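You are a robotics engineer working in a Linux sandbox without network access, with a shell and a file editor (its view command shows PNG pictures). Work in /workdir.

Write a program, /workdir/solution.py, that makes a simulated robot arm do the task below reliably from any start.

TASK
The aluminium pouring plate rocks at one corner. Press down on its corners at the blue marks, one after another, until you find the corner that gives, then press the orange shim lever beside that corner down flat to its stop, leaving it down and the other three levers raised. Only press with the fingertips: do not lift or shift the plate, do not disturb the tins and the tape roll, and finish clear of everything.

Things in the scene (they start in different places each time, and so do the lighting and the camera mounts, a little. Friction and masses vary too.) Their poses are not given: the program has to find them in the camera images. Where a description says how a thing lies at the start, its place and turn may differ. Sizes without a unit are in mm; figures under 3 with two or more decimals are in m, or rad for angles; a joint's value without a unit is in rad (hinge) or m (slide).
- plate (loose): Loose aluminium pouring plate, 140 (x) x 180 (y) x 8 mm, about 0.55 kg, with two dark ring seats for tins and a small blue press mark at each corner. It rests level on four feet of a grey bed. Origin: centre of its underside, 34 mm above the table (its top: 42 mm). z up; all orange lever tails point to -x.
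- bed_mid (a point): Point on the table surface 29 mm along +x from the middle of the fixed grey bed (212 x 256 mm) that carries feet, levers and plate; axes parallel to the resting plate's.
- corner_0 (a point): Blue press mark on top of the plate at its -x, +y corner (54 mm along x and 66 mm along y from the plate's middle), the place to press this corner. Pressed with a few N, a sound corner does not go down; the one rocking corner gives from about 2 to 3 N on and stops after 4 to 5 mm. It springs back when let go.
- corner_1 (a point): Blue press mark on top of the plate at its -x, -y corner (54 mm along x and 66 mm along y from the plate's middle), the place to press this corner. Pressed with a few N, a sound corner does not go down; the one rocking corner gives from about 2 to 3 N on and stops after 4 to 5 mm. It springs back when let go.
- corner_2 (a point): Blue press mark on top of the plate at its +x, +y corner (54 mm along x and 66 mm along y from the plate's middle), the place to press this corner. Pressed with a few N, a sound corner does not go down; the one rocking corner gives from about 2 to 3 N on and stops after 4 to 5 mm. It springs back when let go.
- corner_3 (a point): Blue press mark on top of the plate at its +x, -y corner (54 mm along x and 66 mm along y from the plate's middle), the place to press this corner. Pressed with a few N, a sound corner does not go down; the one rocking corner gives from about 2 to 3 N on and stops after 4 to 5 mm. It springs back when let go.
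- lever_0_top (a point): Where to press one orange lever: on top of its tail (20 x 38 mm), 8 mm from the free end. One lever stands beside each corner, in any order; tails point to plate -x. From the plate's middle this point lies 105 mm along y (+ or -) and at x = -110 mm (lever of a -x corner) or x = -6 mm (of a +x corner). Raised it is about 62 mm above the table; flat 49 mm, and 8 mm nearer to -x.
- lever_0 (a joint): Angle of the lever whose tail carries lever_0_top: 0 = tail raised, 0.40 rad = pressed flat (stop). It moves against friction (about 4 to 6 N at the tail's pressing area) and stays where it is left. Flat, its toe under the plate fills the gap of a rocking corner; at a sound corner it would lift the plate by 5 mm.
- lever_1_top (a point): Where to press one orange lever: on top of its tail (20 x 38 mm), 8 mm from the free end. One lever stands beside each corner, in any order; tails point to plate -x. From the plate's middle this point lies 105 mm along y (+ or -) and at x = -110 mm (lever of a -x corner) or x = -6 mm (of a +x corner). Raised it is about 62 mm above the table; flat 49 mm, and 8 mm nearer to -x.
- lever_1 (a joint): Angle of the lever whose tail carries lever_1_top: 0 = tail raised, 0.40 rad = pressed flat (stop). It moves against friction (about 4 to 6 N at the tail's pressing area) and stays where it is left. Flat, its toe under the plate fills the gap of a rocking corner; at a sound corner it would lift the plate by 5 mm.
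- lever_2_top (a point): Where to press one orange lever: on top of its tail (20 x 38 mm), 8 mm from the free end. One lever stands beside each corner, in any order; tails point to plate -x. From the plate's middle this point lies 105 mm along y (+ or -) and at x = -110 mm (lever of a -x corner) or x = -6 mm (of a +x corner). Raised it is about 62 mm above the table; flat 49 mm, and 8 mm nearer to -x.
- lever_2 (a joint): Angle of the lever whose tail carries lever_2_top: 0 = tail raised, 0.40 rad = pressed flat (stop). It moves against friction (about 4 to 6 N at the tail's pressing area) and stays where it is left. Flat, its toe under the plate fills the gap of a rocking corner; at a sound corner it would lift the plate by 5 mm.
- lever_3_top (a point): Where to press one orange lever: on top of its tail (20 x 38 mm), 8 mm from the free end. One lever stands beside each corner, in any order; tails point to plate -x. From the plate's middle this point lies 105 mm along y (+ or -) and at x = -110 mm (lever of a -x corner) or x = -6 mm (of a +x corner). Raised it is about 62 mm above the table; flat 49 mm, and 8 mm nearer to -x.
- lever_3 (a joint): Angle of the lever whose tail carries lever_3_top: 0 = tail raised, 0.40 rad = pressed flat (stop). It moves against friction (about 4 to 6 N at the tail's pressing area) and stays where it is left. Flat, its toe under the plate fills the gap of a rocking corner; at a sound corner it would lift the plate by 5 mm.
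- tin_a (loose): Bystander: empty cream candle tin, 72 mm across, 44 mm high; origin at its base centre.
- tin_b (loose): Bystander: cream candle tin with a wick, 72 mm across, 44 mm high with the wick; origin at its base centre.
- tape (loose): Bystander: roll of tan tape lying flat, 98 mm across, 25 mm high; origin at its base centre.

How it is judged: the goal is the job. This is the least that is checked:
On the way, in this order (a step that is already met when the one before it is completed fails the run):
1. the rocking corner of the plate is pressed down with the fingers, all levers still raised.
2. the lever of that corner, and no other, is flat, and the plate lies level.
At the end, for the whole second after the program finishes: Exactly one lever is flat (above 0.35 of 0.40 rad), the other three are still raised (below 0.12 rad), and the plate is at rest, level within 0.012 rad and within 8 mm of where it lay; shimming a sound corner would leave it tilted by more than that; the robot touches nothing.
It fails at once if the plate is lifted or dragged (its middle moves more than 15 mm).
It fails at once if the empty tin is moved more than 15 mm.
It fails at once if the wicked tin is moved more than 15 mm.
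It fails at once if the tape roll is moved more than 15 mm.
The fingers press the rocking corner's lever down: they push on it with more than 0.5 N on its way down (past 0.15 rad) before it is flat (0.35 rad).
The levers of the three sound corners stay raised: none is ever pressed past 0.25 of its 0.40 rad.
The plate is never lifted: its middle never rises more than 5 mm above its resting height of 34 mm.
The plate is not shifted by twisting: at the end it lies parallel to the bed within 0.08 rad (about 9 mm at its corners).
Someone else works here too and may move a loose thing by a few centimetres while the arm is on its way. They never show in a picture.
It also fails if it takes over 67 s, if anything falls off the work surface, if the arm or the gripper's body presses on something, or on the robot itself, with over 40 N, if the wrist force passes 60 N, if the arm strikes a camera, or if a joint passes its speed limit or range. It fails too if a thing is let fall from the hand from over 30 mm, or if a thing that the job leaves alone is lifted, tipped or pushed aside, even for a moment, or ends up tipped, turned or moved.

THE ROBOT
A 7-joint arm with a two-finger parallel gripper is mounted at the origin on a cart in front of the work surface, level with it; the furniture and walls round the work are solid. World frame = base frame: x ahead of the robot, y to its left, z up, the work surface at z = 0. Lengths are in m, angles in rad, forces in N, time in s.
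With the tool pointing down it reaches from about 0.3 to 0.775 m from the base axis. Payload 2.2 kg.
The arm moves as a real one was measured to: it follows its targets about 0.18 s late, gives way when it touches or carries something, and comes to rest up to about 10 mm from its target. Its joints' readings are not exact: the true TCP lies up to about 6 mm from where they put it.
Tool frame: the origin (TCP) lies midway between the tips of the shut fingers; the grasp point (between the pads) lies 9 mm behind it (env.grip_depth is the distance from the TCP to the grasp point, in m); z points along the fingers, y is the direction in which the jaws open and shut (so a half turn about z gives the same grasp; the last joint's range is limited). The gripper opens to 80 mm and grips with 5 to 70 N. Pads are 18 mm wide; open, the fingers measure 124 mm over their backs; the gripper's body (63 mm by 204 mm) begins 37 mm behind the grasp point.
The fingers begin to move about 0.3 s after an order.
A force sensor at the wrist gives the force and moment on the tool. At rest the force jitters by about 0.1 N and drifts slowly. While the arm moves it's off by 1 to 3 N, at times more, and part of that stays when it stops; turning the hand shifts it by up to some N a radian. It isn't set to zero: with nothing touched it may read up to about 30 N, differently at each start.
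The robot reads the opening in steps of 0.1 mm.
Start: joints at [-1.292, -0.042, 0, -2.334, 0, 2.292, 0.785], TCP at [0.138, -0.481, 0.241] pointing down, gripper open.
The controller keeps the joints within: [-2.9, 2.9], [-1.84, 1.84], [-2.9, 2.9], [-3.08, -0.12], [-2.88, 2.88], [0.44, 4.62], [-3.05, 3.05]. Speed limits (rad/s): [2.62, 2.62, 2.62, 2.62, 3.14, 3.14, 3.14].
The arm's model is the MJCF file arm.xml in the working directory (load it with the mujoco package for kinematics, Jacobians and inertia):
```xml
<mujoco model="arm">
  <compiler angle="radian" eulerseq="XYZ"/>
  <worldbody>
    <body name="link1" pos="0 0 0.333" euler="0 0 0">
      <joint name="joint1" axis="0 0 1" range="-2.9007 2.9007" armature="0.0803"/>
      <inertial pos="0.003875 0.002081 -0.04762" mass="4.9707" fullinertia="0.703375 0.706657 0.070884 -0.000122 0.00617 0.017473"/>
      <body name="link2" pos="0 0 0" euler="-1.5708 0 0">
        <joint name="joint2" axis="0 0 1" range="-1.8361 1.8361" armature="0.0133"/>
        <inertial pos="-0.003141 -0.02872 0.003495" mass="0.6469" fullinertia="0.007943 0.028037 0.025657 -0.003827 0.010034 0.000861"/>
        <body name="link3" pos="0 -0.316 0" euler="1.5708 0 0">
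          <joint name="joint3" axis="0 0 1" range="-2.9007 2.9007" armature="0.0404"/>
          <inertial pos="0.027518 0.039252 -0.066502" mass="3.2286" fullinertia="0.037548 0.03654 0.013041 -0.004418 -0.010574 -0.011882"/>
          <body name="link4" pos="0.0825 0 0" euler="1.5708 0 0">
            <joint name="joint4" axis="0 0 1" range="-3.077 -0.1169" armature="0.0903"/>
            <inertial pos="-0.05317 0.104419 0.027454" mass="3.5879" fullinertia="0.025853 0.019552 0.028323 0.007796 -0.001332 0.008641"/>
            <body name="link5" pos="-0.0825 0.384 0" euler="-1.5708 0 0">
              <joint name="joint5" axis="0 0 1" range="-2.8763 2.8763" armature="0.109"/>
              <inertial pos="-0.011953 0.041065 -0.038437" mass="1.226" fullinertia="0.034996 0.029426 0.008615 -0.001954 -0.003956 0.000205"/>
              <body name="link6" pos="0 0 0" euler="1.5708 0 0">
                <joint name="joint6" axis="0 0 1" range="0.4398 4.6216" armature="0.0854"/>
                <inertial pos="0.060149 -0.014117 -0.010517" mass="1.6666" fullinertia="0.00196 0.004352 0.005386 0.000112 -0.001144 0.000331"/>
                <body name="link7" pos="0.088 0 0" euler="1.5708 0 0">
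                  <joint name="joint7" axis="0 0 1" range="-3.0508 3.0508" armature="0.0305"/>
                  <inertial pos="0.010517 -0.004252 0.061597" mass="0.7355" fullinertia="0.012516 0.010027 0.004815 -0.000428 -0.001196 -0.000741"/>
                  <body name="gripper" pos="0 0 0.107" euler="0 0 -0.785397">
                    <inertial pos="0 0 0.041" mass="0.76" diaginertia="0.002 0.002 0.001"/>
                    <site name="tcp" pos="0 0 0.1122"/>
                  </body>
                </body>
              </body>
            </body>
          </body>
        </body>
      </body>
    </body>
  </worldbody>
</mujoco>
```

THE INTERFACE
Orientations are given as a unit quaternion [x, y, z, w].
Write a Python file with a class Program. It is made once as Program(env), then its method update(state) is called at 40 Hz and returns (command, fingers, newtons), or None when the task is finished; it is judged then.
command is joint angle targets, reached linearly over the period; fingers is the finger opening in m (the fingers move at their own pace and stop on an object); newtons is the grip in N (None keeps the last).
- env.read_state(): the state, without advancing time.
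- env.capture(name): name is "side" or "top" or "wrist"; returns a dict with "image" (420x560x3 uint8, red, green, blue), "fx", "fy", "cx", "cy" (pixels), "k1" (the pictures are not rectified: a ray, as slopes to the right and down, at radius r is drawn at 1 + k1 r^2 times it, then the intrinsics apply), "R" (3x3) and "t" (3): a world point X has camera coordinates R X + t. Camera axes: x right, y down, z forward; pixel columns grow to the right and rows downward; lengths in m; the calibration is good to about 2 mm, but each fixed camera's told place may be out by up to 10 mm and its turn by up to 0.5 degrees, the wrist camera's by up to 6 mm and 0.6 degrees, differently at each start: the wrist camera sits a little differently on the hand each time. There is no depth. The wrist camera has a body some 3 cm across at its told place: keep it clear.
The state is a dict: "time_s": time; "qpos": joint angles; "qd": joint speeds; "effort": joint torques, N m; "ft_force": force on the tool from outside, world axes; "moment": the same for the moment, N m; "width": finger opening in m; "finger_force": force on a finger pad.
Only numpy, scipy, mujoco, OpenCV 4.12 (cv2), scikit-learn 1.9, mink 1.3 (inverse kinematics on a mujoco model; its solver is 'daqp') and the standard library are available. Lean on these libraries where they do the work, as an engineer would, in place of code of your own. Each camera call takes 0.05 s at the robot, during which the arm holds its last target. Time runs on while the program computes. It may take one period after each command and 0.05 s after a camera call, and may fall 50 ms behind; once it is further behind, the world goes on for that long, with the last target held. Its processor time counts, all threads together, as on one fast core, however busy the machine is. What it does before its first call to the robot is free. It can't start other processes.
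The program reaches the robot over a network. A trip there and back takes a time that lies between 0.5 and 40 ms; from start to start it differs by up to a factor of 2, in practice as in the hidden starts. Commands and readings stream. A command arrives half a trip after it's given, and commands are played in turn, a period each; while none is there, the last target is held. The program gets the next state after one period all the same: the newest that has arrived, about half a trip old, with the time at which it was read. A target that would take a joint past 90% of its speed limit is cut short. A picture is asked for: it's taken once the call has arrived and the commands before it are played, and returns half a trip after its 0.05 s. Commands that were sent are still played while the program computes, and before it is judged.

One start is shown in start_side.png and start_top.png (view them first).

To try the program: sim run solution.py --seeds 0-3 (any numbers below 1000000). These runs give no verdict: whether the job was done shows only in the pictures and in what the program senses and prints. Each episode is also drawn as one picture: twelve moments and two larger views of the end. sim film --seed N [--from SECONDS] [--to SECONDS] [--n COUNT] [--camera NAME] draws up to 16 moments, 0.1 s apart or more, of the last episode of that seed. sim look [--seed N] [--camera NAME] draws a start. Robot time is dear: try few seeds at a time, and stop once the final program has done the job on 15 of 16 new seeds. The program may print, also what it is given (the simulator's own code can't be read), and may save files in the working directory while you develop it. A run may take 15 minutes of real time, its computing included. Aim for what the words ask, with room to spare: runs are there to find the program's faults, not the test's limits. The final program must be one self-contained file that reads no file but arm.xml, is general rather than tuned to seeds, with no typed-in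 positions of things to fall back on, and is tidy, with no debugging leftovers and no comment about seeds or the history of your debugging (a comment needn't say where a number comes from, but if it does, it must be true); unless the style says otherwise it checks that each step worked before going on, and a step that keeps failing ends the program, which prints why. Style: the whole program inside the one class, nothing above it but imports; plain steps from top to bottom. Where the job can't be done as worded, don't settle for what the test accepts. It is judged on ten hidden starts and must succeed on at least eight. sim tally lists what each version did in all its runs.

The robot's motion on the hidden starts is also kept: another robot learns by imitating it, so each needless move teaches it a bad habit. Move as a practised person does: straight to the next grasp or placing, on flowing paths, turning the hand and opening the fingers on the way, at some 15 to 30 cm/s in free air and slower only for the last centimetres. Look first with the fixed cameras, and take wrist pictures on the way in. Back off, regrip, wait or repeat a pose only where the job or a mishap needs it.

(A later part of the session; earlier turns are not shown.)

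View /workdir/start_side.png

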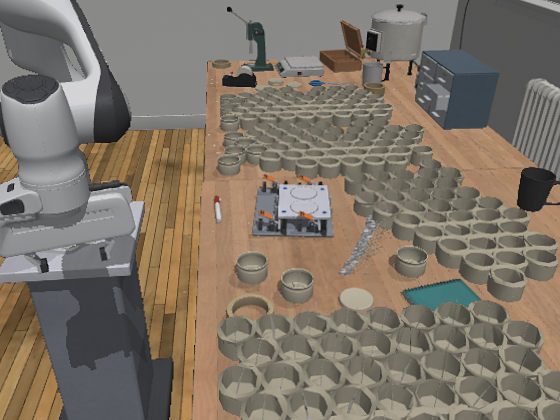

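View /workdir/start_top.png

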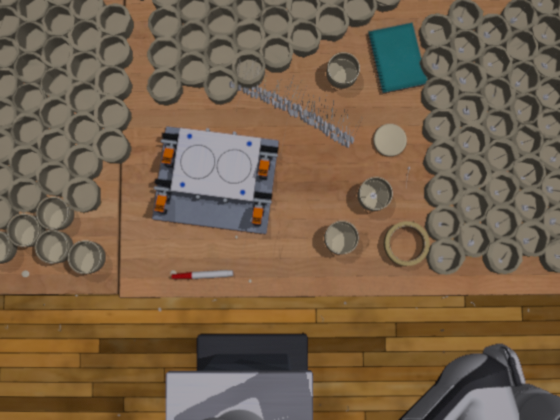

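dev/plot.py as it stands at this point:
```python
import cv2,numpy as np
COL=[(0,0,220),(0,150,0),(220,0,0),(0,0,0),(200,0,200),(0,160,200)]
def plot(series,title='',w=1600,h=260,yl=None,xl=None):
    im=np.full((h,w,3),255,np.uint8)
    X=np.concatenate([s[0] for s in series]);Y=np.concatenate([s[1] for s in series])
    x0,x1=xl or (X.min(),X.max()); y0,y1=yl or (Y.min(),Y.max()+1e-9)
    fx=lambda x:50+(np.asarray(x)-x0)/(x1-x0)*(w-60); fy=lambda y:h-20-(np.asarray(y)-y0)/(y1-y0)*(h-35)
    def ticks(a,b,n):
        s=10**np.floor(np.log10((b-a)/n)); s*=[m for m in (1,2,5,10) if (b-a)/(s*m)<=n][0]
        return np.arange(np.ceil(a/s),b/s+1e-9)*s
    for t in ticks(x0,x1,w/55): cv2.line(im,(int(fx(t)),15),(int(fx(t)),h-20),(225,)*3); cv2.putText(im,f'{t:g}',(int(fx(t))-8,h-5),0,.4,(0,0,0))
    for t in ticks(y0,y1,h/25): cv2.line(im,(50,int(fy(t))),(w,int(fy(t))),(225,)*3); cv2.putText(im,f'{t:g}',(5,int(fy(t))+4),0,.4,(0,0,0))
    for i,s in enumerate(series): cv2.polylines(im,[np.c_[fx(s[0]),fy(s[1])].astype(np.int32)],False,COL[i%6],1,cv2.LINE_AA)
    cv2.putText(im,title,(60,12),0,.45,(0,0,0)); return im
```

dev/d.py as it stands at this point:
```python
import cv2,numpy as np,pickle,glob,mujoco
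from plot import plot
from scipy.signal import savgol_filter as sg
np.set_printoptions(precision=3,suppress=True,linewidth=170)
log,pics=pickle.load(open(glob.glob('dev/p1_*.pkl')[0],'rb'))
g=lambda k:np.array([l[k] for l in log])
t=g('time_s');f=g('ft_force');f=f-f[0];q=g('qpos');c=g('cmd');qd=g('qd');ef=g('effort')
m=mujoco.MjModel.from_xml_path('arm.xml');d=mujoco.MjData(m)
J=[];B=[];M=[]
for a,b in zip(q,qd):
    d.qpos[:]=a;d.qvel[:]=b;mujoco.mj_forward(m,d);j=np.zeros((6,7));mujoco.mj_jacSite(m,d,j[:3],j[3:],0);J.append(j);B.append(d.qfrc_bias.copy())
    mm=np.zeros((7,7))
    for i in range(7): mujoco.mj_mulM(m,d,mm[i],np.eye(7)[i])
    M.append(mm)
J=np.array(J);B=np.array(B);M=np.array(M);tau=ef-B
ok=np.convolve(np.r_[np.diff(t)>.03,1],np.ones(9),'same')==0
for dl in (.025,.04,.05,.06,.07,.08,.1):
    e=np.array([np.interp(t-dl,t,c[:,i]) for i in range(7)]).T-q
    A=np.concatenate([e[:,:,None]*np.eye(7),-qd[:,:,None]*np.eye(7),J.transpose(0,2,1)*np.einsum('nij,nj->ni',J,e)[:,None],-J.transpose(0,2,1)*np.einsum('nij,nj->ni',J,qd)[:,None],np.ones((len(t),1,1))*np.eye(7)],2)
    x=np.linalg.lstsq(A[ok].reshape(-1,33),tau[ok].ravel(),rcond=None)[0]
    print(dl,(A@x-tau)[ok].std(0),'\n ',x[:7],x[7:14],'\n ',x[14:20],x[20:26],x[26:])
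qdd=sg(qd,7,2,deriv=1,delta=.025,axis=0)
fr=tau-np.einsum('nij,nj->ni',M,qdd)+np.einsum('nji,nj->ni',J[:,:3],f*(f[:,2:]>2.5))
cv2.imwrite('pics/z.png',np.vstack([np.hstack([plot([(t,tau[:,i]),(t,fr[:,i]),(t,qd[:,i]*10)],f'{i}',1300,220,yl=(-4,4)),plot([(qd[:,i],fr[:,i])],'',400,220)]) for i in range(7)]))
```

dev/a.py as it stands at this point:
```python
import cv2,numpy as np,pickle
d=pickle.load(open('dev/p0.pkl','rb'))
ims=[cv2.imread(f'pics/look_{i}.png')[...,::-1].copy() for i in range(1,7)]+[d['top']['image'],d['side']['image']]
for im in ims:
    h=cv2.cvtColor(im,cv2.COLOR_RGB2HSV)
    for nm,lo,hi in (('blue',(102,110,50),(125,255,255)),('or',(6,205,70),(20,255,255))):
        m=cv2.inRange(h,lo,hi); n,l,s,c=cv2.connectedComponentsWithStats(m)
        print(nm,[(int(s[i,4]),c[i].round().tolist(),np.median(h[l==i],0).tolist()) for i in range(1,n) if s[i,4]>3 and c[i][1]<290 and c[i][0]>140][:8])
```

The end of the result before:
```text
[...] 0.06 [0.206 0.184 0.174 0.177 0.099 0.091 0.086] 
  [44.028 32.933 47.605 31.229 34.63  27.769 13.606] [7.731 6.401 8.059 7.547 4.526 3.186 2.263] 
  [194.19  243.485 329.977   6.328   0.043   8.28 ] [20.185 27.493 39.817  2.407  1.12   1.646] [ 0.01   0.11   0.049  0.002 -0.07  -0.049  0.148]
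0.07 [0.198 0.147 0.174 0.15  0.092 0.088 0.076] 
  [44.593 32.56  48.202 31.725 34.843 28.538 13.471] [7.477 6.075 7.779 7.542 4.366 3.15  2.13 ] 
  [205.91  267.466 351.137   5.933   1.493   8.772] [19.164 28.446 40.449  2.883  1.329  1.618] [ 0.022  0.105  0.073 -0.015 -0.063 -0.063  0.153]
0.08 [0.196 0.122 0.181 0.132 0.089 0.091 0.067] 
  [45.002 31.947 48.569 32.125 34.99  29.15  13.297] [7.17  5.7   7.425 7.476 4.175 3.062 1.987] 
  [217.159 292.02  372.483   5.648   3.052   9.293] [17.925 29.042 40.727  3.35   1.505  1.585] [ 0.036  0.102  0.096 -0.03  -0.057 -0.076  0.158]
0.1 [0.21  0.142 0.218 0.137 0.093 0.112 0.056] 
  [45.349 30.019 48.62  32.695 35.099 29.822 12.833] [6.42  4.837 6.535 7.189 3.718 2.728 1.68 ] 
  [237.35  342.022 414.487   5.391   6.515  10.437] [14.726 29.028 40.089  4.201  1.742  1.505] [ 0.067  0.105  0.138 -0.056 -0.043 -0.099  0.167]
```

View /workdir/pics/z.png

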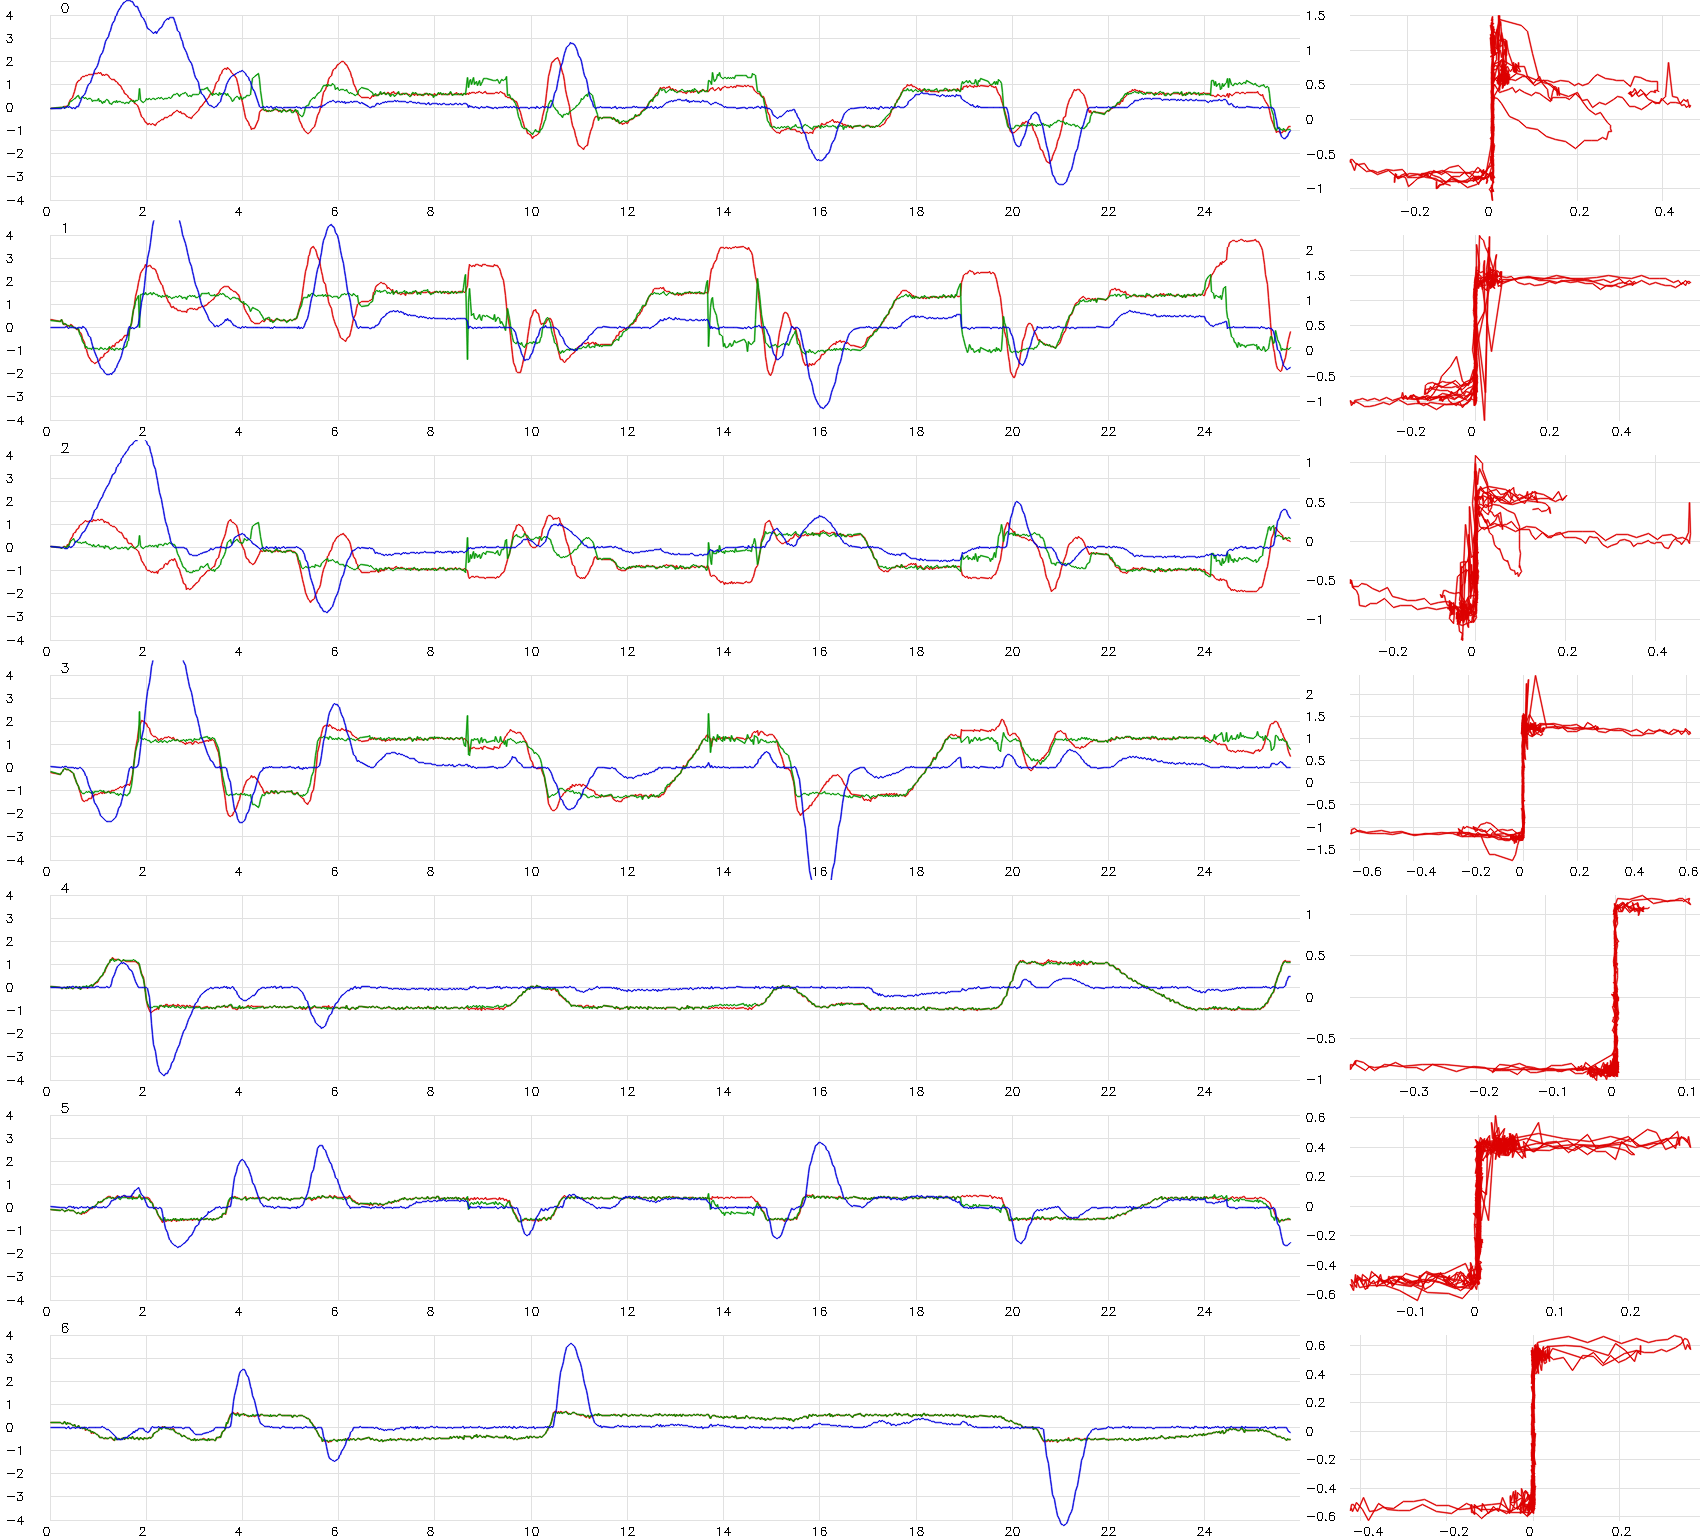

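```bash
cd /workdir; cat > dev/e.py <<'E'
exec(open('dev/d.py').read().split('for dl in')[0])
from scipy.signal import lfilter
tt=np.arange(0,t[-1],.002); cc=np.array([np.interp(tt,t,c[:,i]) for i in range(7)]).T
res=[]
for dl in np.arange(.02,.1,.01):
  for T in (.002,.02,.04,.06,.08):
    a=np.exp(-.002/T); cf=lfilter([1-a],[1,-a],cc-cc[0],axis=0)+cc[0]
    e=np.array([np.interp(t-dl,tt,cf[:,i]) for i in range(7)]).T-q
    A=np.concatenate([e[:,:,None]*np.eye(7),-qd[:,:,None]*np.eye(7),J.transpose(0,2,1)*np.einsum('nij,nj->ni',J,e)[:,None],-J.transpose(0,2,1)*np.einsum('nij,nj->ni',J,qd)[:,None],np.ones((len(t),1,1))*np.eye(7)],2)
    x=np.linalg.lstsq(A[ok].reshape(-1,33),tau[ok].ravel(),rcond=None)[0]
    res.append(((A@x-tau)[ok].std(),dl,T,x))
for r in sorted(res,key=lambda r:r[0])[:3]: x=r[3];print(r[:3],'\n ',x[:7],x[7:14],'\n ',x[14:20],x[20:26],x[26:])
from scipy.optimize import least_squares
MK=np.array([[-.054,.066],[-.054,-.066],[.054,.066],[.054,-.066]])
def proj(c,X):
    Y=X@c['R'].T+c['t'];u=Y[:,:2]/Y[:,2:];u=u*(1+c['k1']*(u**2).sum(1,keepdims=True));return u*[c['fx'],c['fy']]+[c['cx'],c['cy']]
def W(p): co,s=np.cos(p[3]),np.sin(p[3]);return np.c_[MK@np.array([[co,s],[-s,co]]),np.zeros(4)]+p[:3]
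for n,tg,st,c in pics[3:6]:
    h=cv2.cvtColor(c['image'],cv2.COLOR_RGB2HSV)
    _,l,a,ce=cv2.connectedComponentsWithStats(cv2.inRange(h,(102,90,40),(125,255,255)))
    px=ce[1:][a[1:,4]>30];print([(a[i,4],np.median(h[l==i],0)) for i in range(1,len(a))])
    def r(p):
        u=proj(c,W(p));return (u-px[np.linalg.norm(u[:,None]-px,axis=2).argmin(1)]).ravel()
    s=least_squares(r,[.568,.013,.042,.18]);print(s.x*1000,s.fun)
d.qpos[:]=st['qpos'];mujoco.mj_kinematics(m,d);R=d.site_xmat[0].reshape(3,3)
print(proj(c,d.site_xpos[0]+np.array([[0,0,0],[.009,0,0],[.009,.008,0],[.009,-.008,0],[.009,0,-.018]])@R.T))
cv2.imwrite('pics/y.png',cv2.resize(c['image'][320:420,80:260,::-1],None,fx=6,fy=6,interpolation=0))
E
python dev/e.py; for s in 2 3 4 5 6; do sim look --seed $s --camera wrist; done
python -c "
import cv2,numpy as np
I=[cv2.imread(f'pics/look_{i}.png')[280:] for i in range(7,13)]
cv2.imwrite('pics/z.png',np.vstack(I))"
```

View /workdir/pics/z.png

View /workdir/pics/y.png

```text
(np.float64(0.1266644216279184), np.float64(0.02), 0.08) 
  [46.3   32.024 48.909 32.299 35.471 29.988 13.465] [6.435 5.118 6.564 6.81  3.599 2.644 1.714] 
  [228.06  284.138 391.52    4.756   3.222   9.048] [15.164 22.691 35.916  3.916  1.53   1.356] [ 0.022  0.08   0.095 -0.03  -0.055 -0.086  0.157]
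(np.float64(0.12900515644760888), np.float64(0.03), 0.06) 
  [45.719 32.154 48.752 32.128 35.228 29.585 13.451] [6.821 5.451 7.005 7.107 3.872 2.86  1.861] 
  [222.304 284.655 380.836   5.178   2.97    9.049] [16.751 25.477 38.185  3.582  1.466  1.464] [ 0.026  0.088  0.093 -0.028 -0.057 -0.08   0.156]
(np.float64(0.13155382718668837), np.float64(0.049999999999999996), 0.04) 
  [45.483 31.634 48.746 32.258 35.137 29.591 13.276] [6.841 5.387 7.033 7.245 3.927 2.906 1.857] 
  [225.228 301.142 387.464   5.33    3.865   9.438] [16.724 27.526 39.581  3.685  1.553  1.511] [ 0.039  0.095  0.106 -0.036 -0.054 -0.084  0.159]
[(np.int32(265), array([109., 134., 183.])), (np.int32(229), array([108., 179., 182.])), (np.int32(184), array([108., 174., 182.])), (np.int32(168), array([109. , 185.5, 112. ]))]
[565.285  12.613  43.338 189.538] [-0.152  0.203 -0.042 -0.268  0.063 -0.011  0.099  0.078]
[(np.int32(357), array([110., 128., 182.])), (np.int32(357), array([109., 163., 180.])), (np.int32(232), array([109., 187., 111.])), (np.int32(224), array([109., 145., 179.]))]
[568.035  13.878  43.931 190.593] [-0.172  0.233 -0.027 -0.135  0.193 -0.038 -0.027 -0.04 ]
[(np.int32(358), array([110., 127., 181.])), (np.int32(368), array([109., 162., 179.])), (np.int32(225), array([109., 145., 177.])), (np.int32(240), array([109., 188., 110.]))]
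[568.088  14.064  43.913 190.505] [-0.195  0.32  -0.012 -0.211  0.216 -0.098 -0.047  0.011]
[[185.113 356.187]
 [182.03  325.897]
 [215.068 326.355]
 [149.427 325.26 ]
 [165.466 375.555]]
picture: /workdir/pics/look_8.png
picture: /workdir/pics/look_9.png
picture: /workdir/pics/look_10.png
picture: /workdir/pics/look_11.png
picture: /workdir/pics/look_12.png
```

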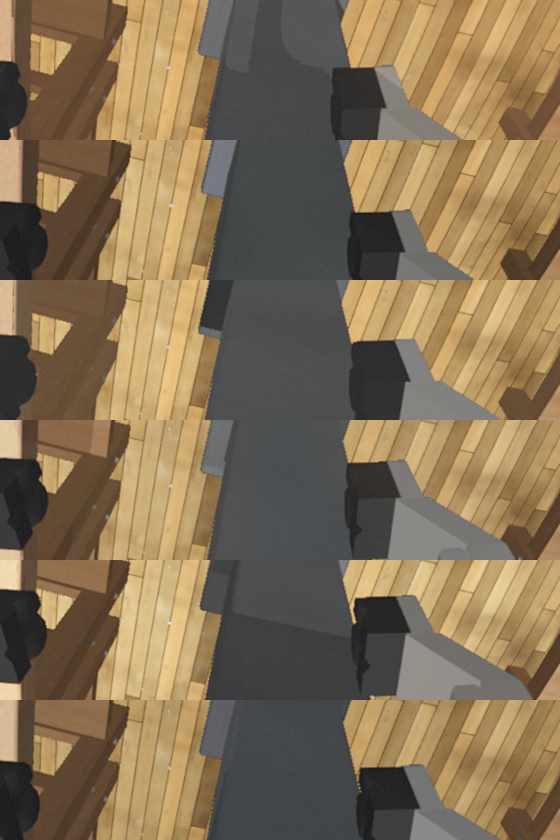

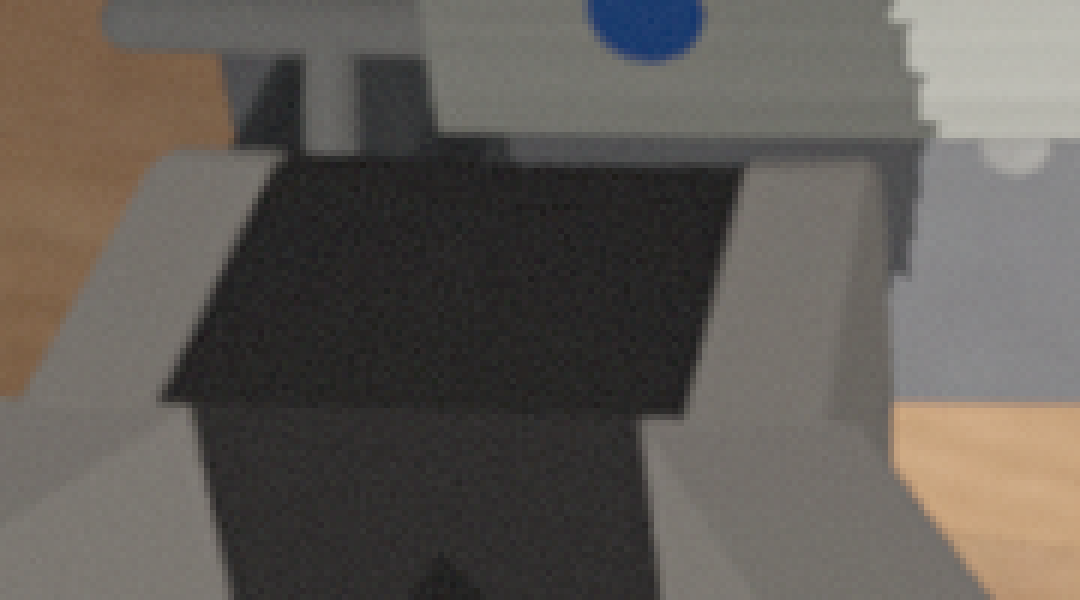

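```bash
cd /workdir; cat > solution.py <<'E'
import itertools

import cv2
import mink
import mujoco
import numpy as np
from scipy.interpolate import BPoly
from scipy.spatial.transform import Rotation


class Program:
    """Feel for the plate's rocking corner with the shut fingertips, then press its lever flat."""

    # Plate frame: origin in the middle of the plate's top. Lever i belongs to mark i.
    PLATE_TOP = 0.042
    MARKS = np.array([[-0.054, 0.066, 0], [-0.054, -0.066, 0],
                      [0.054, 0.066, 0], [0.054, -0.066, 0]])
    LEVERS = np.array([[-0.110, 0.105, 0.020], [-0.110, -0.105, 0.020],
                       [-0.006, 0.105, 0.020], [-0.006, -0.105, 0.020]])
    LEVER_STROKE = np.array([-0.008, 0, -0.013])
    CORNER_GIVE = 0.0043
    ROUND = [0, 2, 3, 1]

    # Tool frame: the edge of the shut black pads' tip that faces the wrist camera.
    PAD_EDGE = np.array([0.009, 0, 0])
    PAD_EDGE_LENGTH = 0.019

    # The arm is modelled as springs that pull it to its targets against joint friction.
    JOINT_STIFFNESS = np.diag([45, 32, 49, 32, 35, 29, 13])
    TOOL_STIFFNESS = np.diag([230, 290, 390, 5, 4, 9])
    JOINT_FRICTION = np.array([0.6, 1.05, 0.6, 1.05, 0.85, 0.4, 0.45])

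    PERIOD = 0.025
    UP = np.array([0.0, 0.0, 1.0])
    PRESS_SPEED = 0.02
    CORNER_FORCE = 7.0
    LEVER_FORCE = 13.0

    def __init__(self, env):
        self.env = env
        self.model = mujoco.MjModel.from_xml_path("arm.xml")
        self.planned = mink.Configuration(self.model)
        self.measured = mink.Configuration(self.model)
        self.tool_task = mink.FrameTask("tcp", "site", position_cost=1.0, orientation_cost=0.3)
        self.elbow_task = mink.PostureTask(self.model, cost=[0, 0, 0.1, 0, 0, 0, 0])

        state = env.read_state()
        self.sense(state)
        self.planned.update(state["qpos"])
        self.elbow_task.set_target(state["qpos"])
        self.target = self.tcp.copy()
        self.target_yaw = np.arctan2(self.tool_axes[1, 0], self.tool_axes[0, 0])
        self.velocity = np.zeros(3)
        self.friction = np.zeros(7)
        self.plate = None
        self.plate_yaw = None
        self.steps = self.job()

    def update(self, state):
        self.sense(state)
        return next(self.steps, None)

    # The job

    def job(self):
        try:
            self.find_plate_from_above()
            corners = self.corners_in_turn()
            yield from self.fly_over_plate()
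            sight = yield from self.come_down_to(corners[0])
            rocking = yield from self.find_rocking_corner(corners, sight)
            yield from self.flatten_lever(rocking)
            print(f"Done: corner {rocking} rocked, and its lever is flat.")
        except RuntimeError as reason:
            print(f"Stopped: {reason}.")
        yield from self.withdraw()

    def find_plate_from_above(self):
        for _ in range(3):
            if self.locate_plate(self.env.capture("top")):
                return
        raise RuntimeError("the top camera does not show the plate's four marks")

    def corners_in_turn(self):
        """Go round from the far corner: on the way there the wrist camera sees the whole plate."""
        distances = np.linalg.norm(self.on_plate(self.MARKS[self.ROUND]) - self.tcp, axis=1)
        return np.roll(self.ROUND, -distances.argmax()).tolist()

    def fly_over_plate(self):
        """Sweep in, turning the hand and shutting the fingers, and locate the plate in passing."""
        heading = (self.plate - self.target) * [1, 1, 0]
        distance = np.linalg.norm(heading)
        heading /= distance
        yield from self.glide(self.plate + 0.015 * heading + 0.16 * self.UP, distance / 0.21,
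                              end_velocity=0.16 * heading - 0.09 * self.UP,
                              yaw=np.arctan(np.tan(self.plate_yaw)))
        if self.locate_plate(self.env.capture("wrist")):
            return
        for height in (0.20, 0.26):
            yield from self.glide(self.plate + height * self.UP, 1.0)
            if self.locate_plate(self.env.capture("wrist")):
                return
        raise RuntimeError("the wrist camera does not show the plate's four marks")

    def come_down_to(self, corner):
        """Curve down to a mark, aiming once more from close by; returns that line of sight."""
        mark = self.MARKS[corner]
        yield from self.glide(self.on_plate(mark) + 0.05 * self.UP, 0.8, -0.10 * self.UP)
        sight = self.aim_at_mark(self.env.capture("wrist"), mark)
        yield from self.glide(self.on_plate(mark) + 0.018 * self.UP, 0.55,
                              -self.PRESS_SPEED * self.UP)
        return sight

    def find_rocking_corner(self, corners, sight):
        """Press the corners in turn, twice round at most, until one is known to give."""
        stops = {}
        for corner in corners * 2:
            if stops:
                yield from self.glide(self.on_plate(self.MARKS[corner]) + 0.011 * self.UP, 1.15,
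                                      -self.PRESS_SPEED * self.UP, arch=0.04)
            heights, loads = yield from self.press(self.on_plate(self.MARKS[corner]), self.UP,
                                                   self.CORNER_FORCE, overrun=0.016)
            if heights is None:
                raise RuntimeError(f"the fingers met no firm stop at corner {corner}")

            # A giving corner already bears on the fingers in the last millimetres before its stop.
            above = heights - heights[-1]
            early_load = (np.median(loads[np.argsort(abs(above - 0.002))[:5]])
                          - np.median(loads[np.argsort(abs(above - 0.008))[:10]]))
            gave = early_load > 1.5
            if not stops:
                self.settle_plate_height(heights[-1] + gave * self.CORNER_GIVE, sight)
                if gave:
                    return corner
            stops[corner] = heights[-1]

            # It also stops lower than any other corner.
            lowest, *others = sorted(stops, key=stops.get)
            if others and stops[others[0]] - stops[lowest] > 0.6 * self.CORNER_GIVE:
                self.settle_plate_height(stops[lowest] + self.CORNER_GIVE, sight)
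                return lowest
        raise RuntimeError("no corner gives")

    def flatten_lever(self, corner):
        """Follow the lever's tail down, and check that it stops at the height of a flat one."""
        flat = self.on_plate(self.LEVERS[corner] + self.LEVER_STROKE)
        slant = self.on_plate(self.LEVERS[corner]) - flat
        slant /= slant[2]
        for force in (self.LEVER_FORCE, 1.5 * self.LEVER_FORCE):
            yield from self.glide(flat + 0.024 * slant, 1.0, -self.PRESS_SPEED * slant, arch=0.03)
            heights, _ = yield from self.press(flat, slant, force, overrun=0.005)
            if heights is not None and abs(heights[-1] - flat[2]) < 0.002:
                return
        raise RuntimeError(f"lever {corner} does not stop at the height of a flat lever")

    def withdraw(self):
        rise = self.PLATE_TOP + 0.09 - self.target[2]
        if rise > 0:
            yield from self.glide(self.target + rise * self.UP, 0.7)
            for _ in range(8):
                yield self.command()

    # Seeing

    def locate_plate(self, picture):
        """Fit the plate's pose to its four blue marks; False if they are not all in view."""
        eye, rays = self.rays(picture, self.blue_spots(picture))
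        if len(rays) < 4:
            return False
        points = eye + rays * (self.PLATE_TOP - eye[2]) / rays[:, 2:]

        # With points as complex numbers, one factor holds both the turn and the scale of a fit.
        marks = self.MARKS @ [1, 1j, 0]
        choices = np.array(list(itertools.permutations(points, 4)))
        middles = choices.mean(axis=1)
        spokes = (choices - middles[:, None]) @ [1, 1j, 0]
        factors = spokes @ marks.conj() / np.sum(abs(marks) ** 2)
        misfits = abs(spokes - factors[:, None] * marks).max(axis=1)
        fits = np.flatnonzero((misfits < 0.004) & (abs(abs(factors) - 1) < 0.12))
        if not len(fits):
            return False

        # The marks fit either way round: the levers, or the turn known so far, tell which.
        yaws = np.angle(factors)
        if self.plate is None:
            best = max(fits, key=lambda i: self.lever_colour(picture, middles[i], yaws[i]))
            self.plate = middles[best]
        else:
            best = max(fits, key=lambda i: np.cos(yaws[i] - self.plate_yaw))
            self.plate = eye + (middles[best] - eye) / abs(factors[best])
        self.plate_yaw = yaws[best]
        return True

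    def aim_at_mark(self, picture, mark):
        """Correct the plate's place from one mark and the fingertips; returns the line of sight."""
        eye, rays = self.rays(picture, self.blue_spots(picture))
        eye = eye + self.camera_error(picture)
        expected = self.on_plate(mark)
        shifts = eye + rays * (expected[2] - eye[2]) / rays[:, 2:] - expected
        near = [shift for shift in shifts if np.linalg.norm(shift) < 0.04]
        if near:
            self.plate = self.plate + min(near, key=np.linalg.norm)
        return self.on_plate(mark) - eye

    def camera_error(self, picture):
        """How far the wrist camera is from its told place, judged by the pads; zero if unclear."""
        self.sense(self.env.read_state())
        reach = self.tool_axes @ (self.PAD_EDGE - self.camera_place)
        return np.zeros(3)

    def settle_plate_height(self, height, sight):
        """Slide the plate's place along the line of sight to the height found by touch."""
        self.plate = self.plate + sight * (height - self.plate[2]) / sight[2]

    def on_plate(self, points):
        return self.plate + Rotation.from_euler("z", self.plate_yaw).apply(points)

    def lever_colour(self, picture, middle, yaw):
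        """Colour saturation where the orange tails would be if the plate lay as given."""
        tails = middle + Rotation.from_euler("z", yaw).apply(self.LEVERS + [0.014, 0, -0.006])
        saturation = cv2.cvtColor(picture["image"], cv2.COLOR_RGB2HSV)[..., 1]
        return sum(cv2.getRectSubPix(saturation, (3, 3), tuple(pixel)).mean()
                   for pixel in self.project(picture, tails))

    @staticmethod
    def blue_spots(picture):
        hsv = cv2.cvtColor(picture["image"], cv2.COLOR_RGB2HSV)
        blue = cv2.inRange(hsv, (100, 95, 45), (125, 255, 255))
        _, _, stats, centres = cv2.connectedComponentsWithStats(blue)
        areas = stats[1:, cv2.CC_STAT_AREA]
        largest = np.argsort(-areas)[:7]
        return centres[1:][largest[areas[largest] >= 5]]

    @staticmethod
    def lens(picture):
        matrix = [[picture["fx"], 0, picture["cx"]], [0, picture["fy"], picture["cy"]], [0, 0, 1]]
        return np.array(matrix), np.array([picture["k1"], 0, 0, 0])

    def project(self, picture, points):
        turn = cv2.Rodrigues(picture["R"])[0]
        return cv2.projectPoints(points, turn, picture["t"], *self.lens(picture))[0][:, 0]

    def rays(self, picture, pixels):
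        """The camera's place and the world directions through the pixels."""
        eye = -picture["R"].T @ picture["t"]
        if not len(pixels):
            return eye, np.empty((0, 3))
        slopes = cv2.undistortPoints(np.array(pixels, float)[:, None], *self.lens(picture))[:, 0]
        return eye, np.c_[slopes, np.ones(len(slopes))] @ picture["R"]

    # Moving

    def glide(self, goal, seconds, end_velocity=(0, 0, 0), yaw=None, arch=0.0):
        """Move on a smooth curve that carries on from the present velocity."""
        lead_out = self.velocity * seconds / 5
        lead_in = np.array(end_velocity) * seconds / 5
        points = [self.target, self.target + lead_out, self.target + 2 * lead_out + arch * self.UP,
                  goal - 2 * lead_in + arch * self.UP, goal - lead_in, goal]
        yaws = np.repeat([self.target_yaw, self.target_yaw if yaw is None else yaw], 3)
        curve = BPoly(np.c_[points, yaws][:, None], [0, 1])
        for pose in curve(np.linspace(0, 1, round(seconds / self.PERIOD) + 1)[1:]):
            self.target, self.target_yaw = pose[:3], pose[3]
            yield self.command()
        self.velocity = np.array(end_velocity)

    def press(self, point, slant, force, overrun):
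        """Go down the line through a point until the fingertips stand still under the force.

        Returns the heights and loads on the way, or None twice if nothing firm was met.
        """
        heights, forces = [], []
        unloaded = self.force
        self.velocity = np.zeros(3)
        for _ in range(round(6.0 / self.PERIOD)):
            heights.append(self.tcp[2])
            forces.append(self.force)
            if len(forces) <= 12:
                unloaded = np.median(forces, axis=0)
            load = np.mean(forces[-2:], axis=0) - unloaded
            loads = np.array(forces)[:, 2] - unloaded[2]
            if loads[-5:].min() > 0.8 * force and np.ptp(heights[-5:]) < 0.0003:
                return np.array(heights), loads
            if self.tcp[2] < point[2] - overrun:
                break

            # Ease off near the full force; steer onto the line when free, yield sideways in touch.
            speed = self.PRESS_SPEED * np.clip(2.5 * (1 - load[2] / force), -1, 1)
            if load[2] < 1.5:
                off_line = point + slant * (self.tcp[2] - point[2]) - self.tcp
                step = -speed * slant + 2.0 * off_line
            else:
                sinking = (heights[-1] - heights[-2]) / self.PERIOD
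                step = -speed * self.UP + (sinking * slant + 0.004 * load) * [1, 1, 0]
            self.target = self.target + step * self.PERIOD
            yield self.command()
        return None, None

    def command(self):
        """Joint targets for the tool's target, led by enough to overcome the joints' friction."""
        before = self.planned.q
        turn = mink.SO3.from_rpy_radians(np.pi, 0.0, self.target_yaw)
        self.tool_task.set_target(mink.SE3.from_rotation_and_translation(turn, self.target))
        for _ in range(2):
            rates = mink.solve_ik(self.planned, [self.tool_task, self.elbow_task], self.PERIOD,
                                  "daqp", damping=1e-8)
            self.planned.integrate_inplace(rates, self.PERIOD)

        rates = (self.planned.q - before) / self.PERIOD
        self.friction += 0.4 * (self.JOINT_FRICTION * np.tanh(rates / 0.01) - self.friction)
        jacobian = np.zeros((6, 7))
        mujoco.mj_jacSite(self.model, self.planned.data, jacobian[:3], jacobian[3:],
                          self.model.site("tcp").id)
        stiffness = self.JOINT_STIFFNESS + jacobian.T @ self.TOOL_STIFFNESS @ jacobian
        return self.planned.q + np.linalg.solve(stiffness, self.friction), 0.0, 20.0

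    def sense(self, state):
        self.measured.update(state["qpos"])
        tool = self.measured.get_transform_frame_to_world("tcp", "site")
        self.tcp = tool.translation().copy()
        self.tool_axes = tool.rotation().as_matrix()
        self.force = np.array(state["ft_force"])
E
python - <<'E'
s=open('/workdir/solution.py').read()
old=s[s.index("        self.sense(self.env.read_state())\n        reach"):s.index("    def settle_plate_height")]
new='''        self.sense(self.env.read_state())
        edge = self.tcp + self.tool_axes @ self.PAD_EDGE
        column, row = self.project(picture, edge[None])[0].astype(int)
        depth = (picture["R"] @ edge + picture["t"])[2]
        length = picture["fx"] * self.PAD_EDGE_LENGTH / depth
        left, top = max(column - 90, 0), max(row - 50, 0)
        window = cv2.medianBlur(picture["image"][top:row + 70, left:column + 90].max(axis=2), 3)
        dark = (window < np.percentile(window, 5) + 25).astype(np.uint8)
        dark = cv2.morphologyEx(dark, cv2.MORPH_OPEN, np.ones((1, 2 * int(0.35 * length) + 1)))
        rows = np.flatnonzero(~dark.any(axis=1))
        if not len(rows) or rows[-1] + 10 >= len(dark):
            return np.zeros(3)
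        columns = np.flatnonzero(dark[rows[-1] + 3])
        eye, rays = self.rays(picture, [[left + columns.mean(), top + rows[-1] + 0.5]])
        error = edge - (eye + depth * rays[0])
        plausible = abs(len(columns) / length - 1) < 0.2 and np.linalg.norm(error) < 0.012
        return error if plausible else np.zeros(3)

'''
open('/workdir/solution.py','w').write(s.replace(old,new))
E
cat > dev/local.py <<'E'
"""My own rough model of arm + plate + lever, from the logged response, for tuning contact control."""
import sys,numpy as np,mujoco,cv2
sys.path.insert(0,'/workdir'); from solution import Program
from plot import plot
def run(P,rock=0,fs=1.,delay=.03,c=(.56,.02),show=False):
    x=open('arm.xml').read().replace('<site name="tcp"','<geom name="tip" type="box" size=".009 .01 .009" pos="0 0 .1032" friction="1"/><site name="tcp"')
    w=''
    for i,mk in enumerate(Program.MARKS):
        j='<joint type="slide" axis="0 0 1" range="-.0043 0" stiffness="350" springref=".006" damping="8" solreflimit=".004 1"/>' if i==rock else ''
        w+=f'<body pos="{c[0]+mk[0]} {c[1]+mk[1]} .038">{j}<geom type="box" size=".016 .018 .004" mass=".2"/></body>'
    L=Program.LEVERS[rock]
    w+=f'<body pos="{c[0]+L[0]+.028} {c[1]+L[1]} .0358" euler="0 .4 0"><joint name="lv" axis="0 -1 0" range="0 .4" frictionloss=".17" armature=".0005" solreflimit=".004 1"/><geom type="box" size=".019 .01 .003" pos="-.025 0 .0102" mass=".03"/></body>'
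    m=mujoco.MjModel.from_xml_string(x.replace('</worldbody>',w+'</worldbody>').replace('<worldbody>','<option timestep=".001" gravity="0 0 0" cone="elliptic" impratio="10" noslip_iterations="3"/><default><geom solref=".006 1"/></default><worldbody>'))
    m.dof_frictionloss[:7]=fs*np.array([.75,1.2,.72,1.2,1,.46,.54]); d=mujoco.MjData(m); d.qpos[:7]=[-1.292,-.042,0,-2.334,0,2.292,.785]; mujoco.mj_forward(m,d)
    rng=np.random.default_rng(0)
    class E:
        def read_state(s):
            mujoco.mj_rnePostConstraint(m,d)
            return dict(time_s=d.time,qpos=d.qpos[:7].copy(),ft_force=d.cfrc_ext[m.body('gripper').id,3:]+rng.normal(0,.25,3))
        def capture(s,n): step(C[-1]);step(C[-1]);step(C[-1])
    T=[0];C=[d.qpos[:7].copy()];cf=C[0].copy();J=np.zeros((6,m.nv))
    def step(q):
        T.append(T[-1]+.025);C.append(q);A=np.array(C[-8:])
        for _ in range(25):
            u=np.array([np.interp(d.time-delay,T[-8:],a) for a in A.T]);cf[:]+=(u-cf)*.001/.05
            mujoco.mj_jacSite(m,d,J[:3],J[3:],0);j=J[:,:7]
            d.qfrc_applied[:7]=(Program.JOINT_STIFFNESS+j.T@Program.TOOL_STIFFNESS@j)@(cf-d.qpos[:7])-(np.diag([6.8,5.4,7,7.1,3.9,2.9,1.9])+j.T@np.diag([17,25,38,3.6,1.5,1.5])@j)@d.qvel[:7]+d.qfrc_bias[:7]-[-.1,.25,-.15,0,.1,-.05,0]
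            mujoco.mj_step(m,d)
    out=[]
    class Q(P):
        def locate_plate(s,p): s.plate=np.array([*c,.042]);s.plate_yaw=0.;return True
        def aim_at_mark(s,p,mk): return np.array([0,0,-1.])
        def press(s,pt,*a,**k):
            r=yield from super().press(pt,*a,**k); out.append(((s.tcp-pt)*1e3).round(1).tolist()); return r
    e=E();p=Q(e);log=[]
    while (r:=p.update(st:=e.read_state())) is not None:
        log.append([d.time,*p.tcp,*p.target,*st['ft_force']]);step(r[0])
    l=np.array(log);t=l[:,0]
    print(round(d.time,1),'lever',d.joint('lv').qpos.round(3),out,'F',abs(l[:,7:]).max(0).round(1))
    if show: cv2.imwrite('pics/z.png',np.vstack([plot([(t,l[:,7+i]) for i in range(3)]),plot([(t,1e3*l[:,6]),(t,1e3*l[:,3])],yl=(20,100)),plot([(t[8:],1e3*(l[8:,1+i]-l[:-8,4+i])) for i in range(3)],yl=(-12,12)),plot([(t[1:],np.linalg.norm(np.diff(l[:,1:4],axis=0),axis=1)/np.diff(t))])]))
if __name__=='__main__':
    run(Program,show=True);run(Program,fs=.7,delay=.06);run(Program,fs=1.3,rock=3);run(Program,rock=2)
E
python dev/local.py
```

View /workdir/pics/z.png

```text
Done: corner 0 rocked, and its lever is flat.
16.7 lever [0.4] [[-0.1, 0.1, 0.0], [-0.3, 1.2, -0.0], [-1.0, 0.8, -0.0], [-0.1, -0.2, -4.5], [0.9, 0.0, 0.2]] F [13.6  5.5 28.1]
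Done: corner 0 rocked, and its lever is flat.
16.8 lever [0.4] [[0.1, 0.2, 0.1], [0.2, 2.5, -0.1], [-0.7, 0.5, -0.1], [0.5, -1.4, -4.5], [1.5, 0.7, 0.3]] F [18.9  2.3 45.4]
Done: corner 3 rocked, and its lever is flat.
12.6 lever [0.4] [[-0.1, -0.1, 0.1], [-1.0, 0.3, -4.5], [-0.4, 1.4, 0.2]] F [18.8  1.8 32.1]
Done: corner 2 rocked, and its lever is flat.
10.5 lever [0.401] [[-0.1, 0.1, -4.4], [0.3, 0.5, 0.2]] F [ 6.2  2.6 26.7]
```

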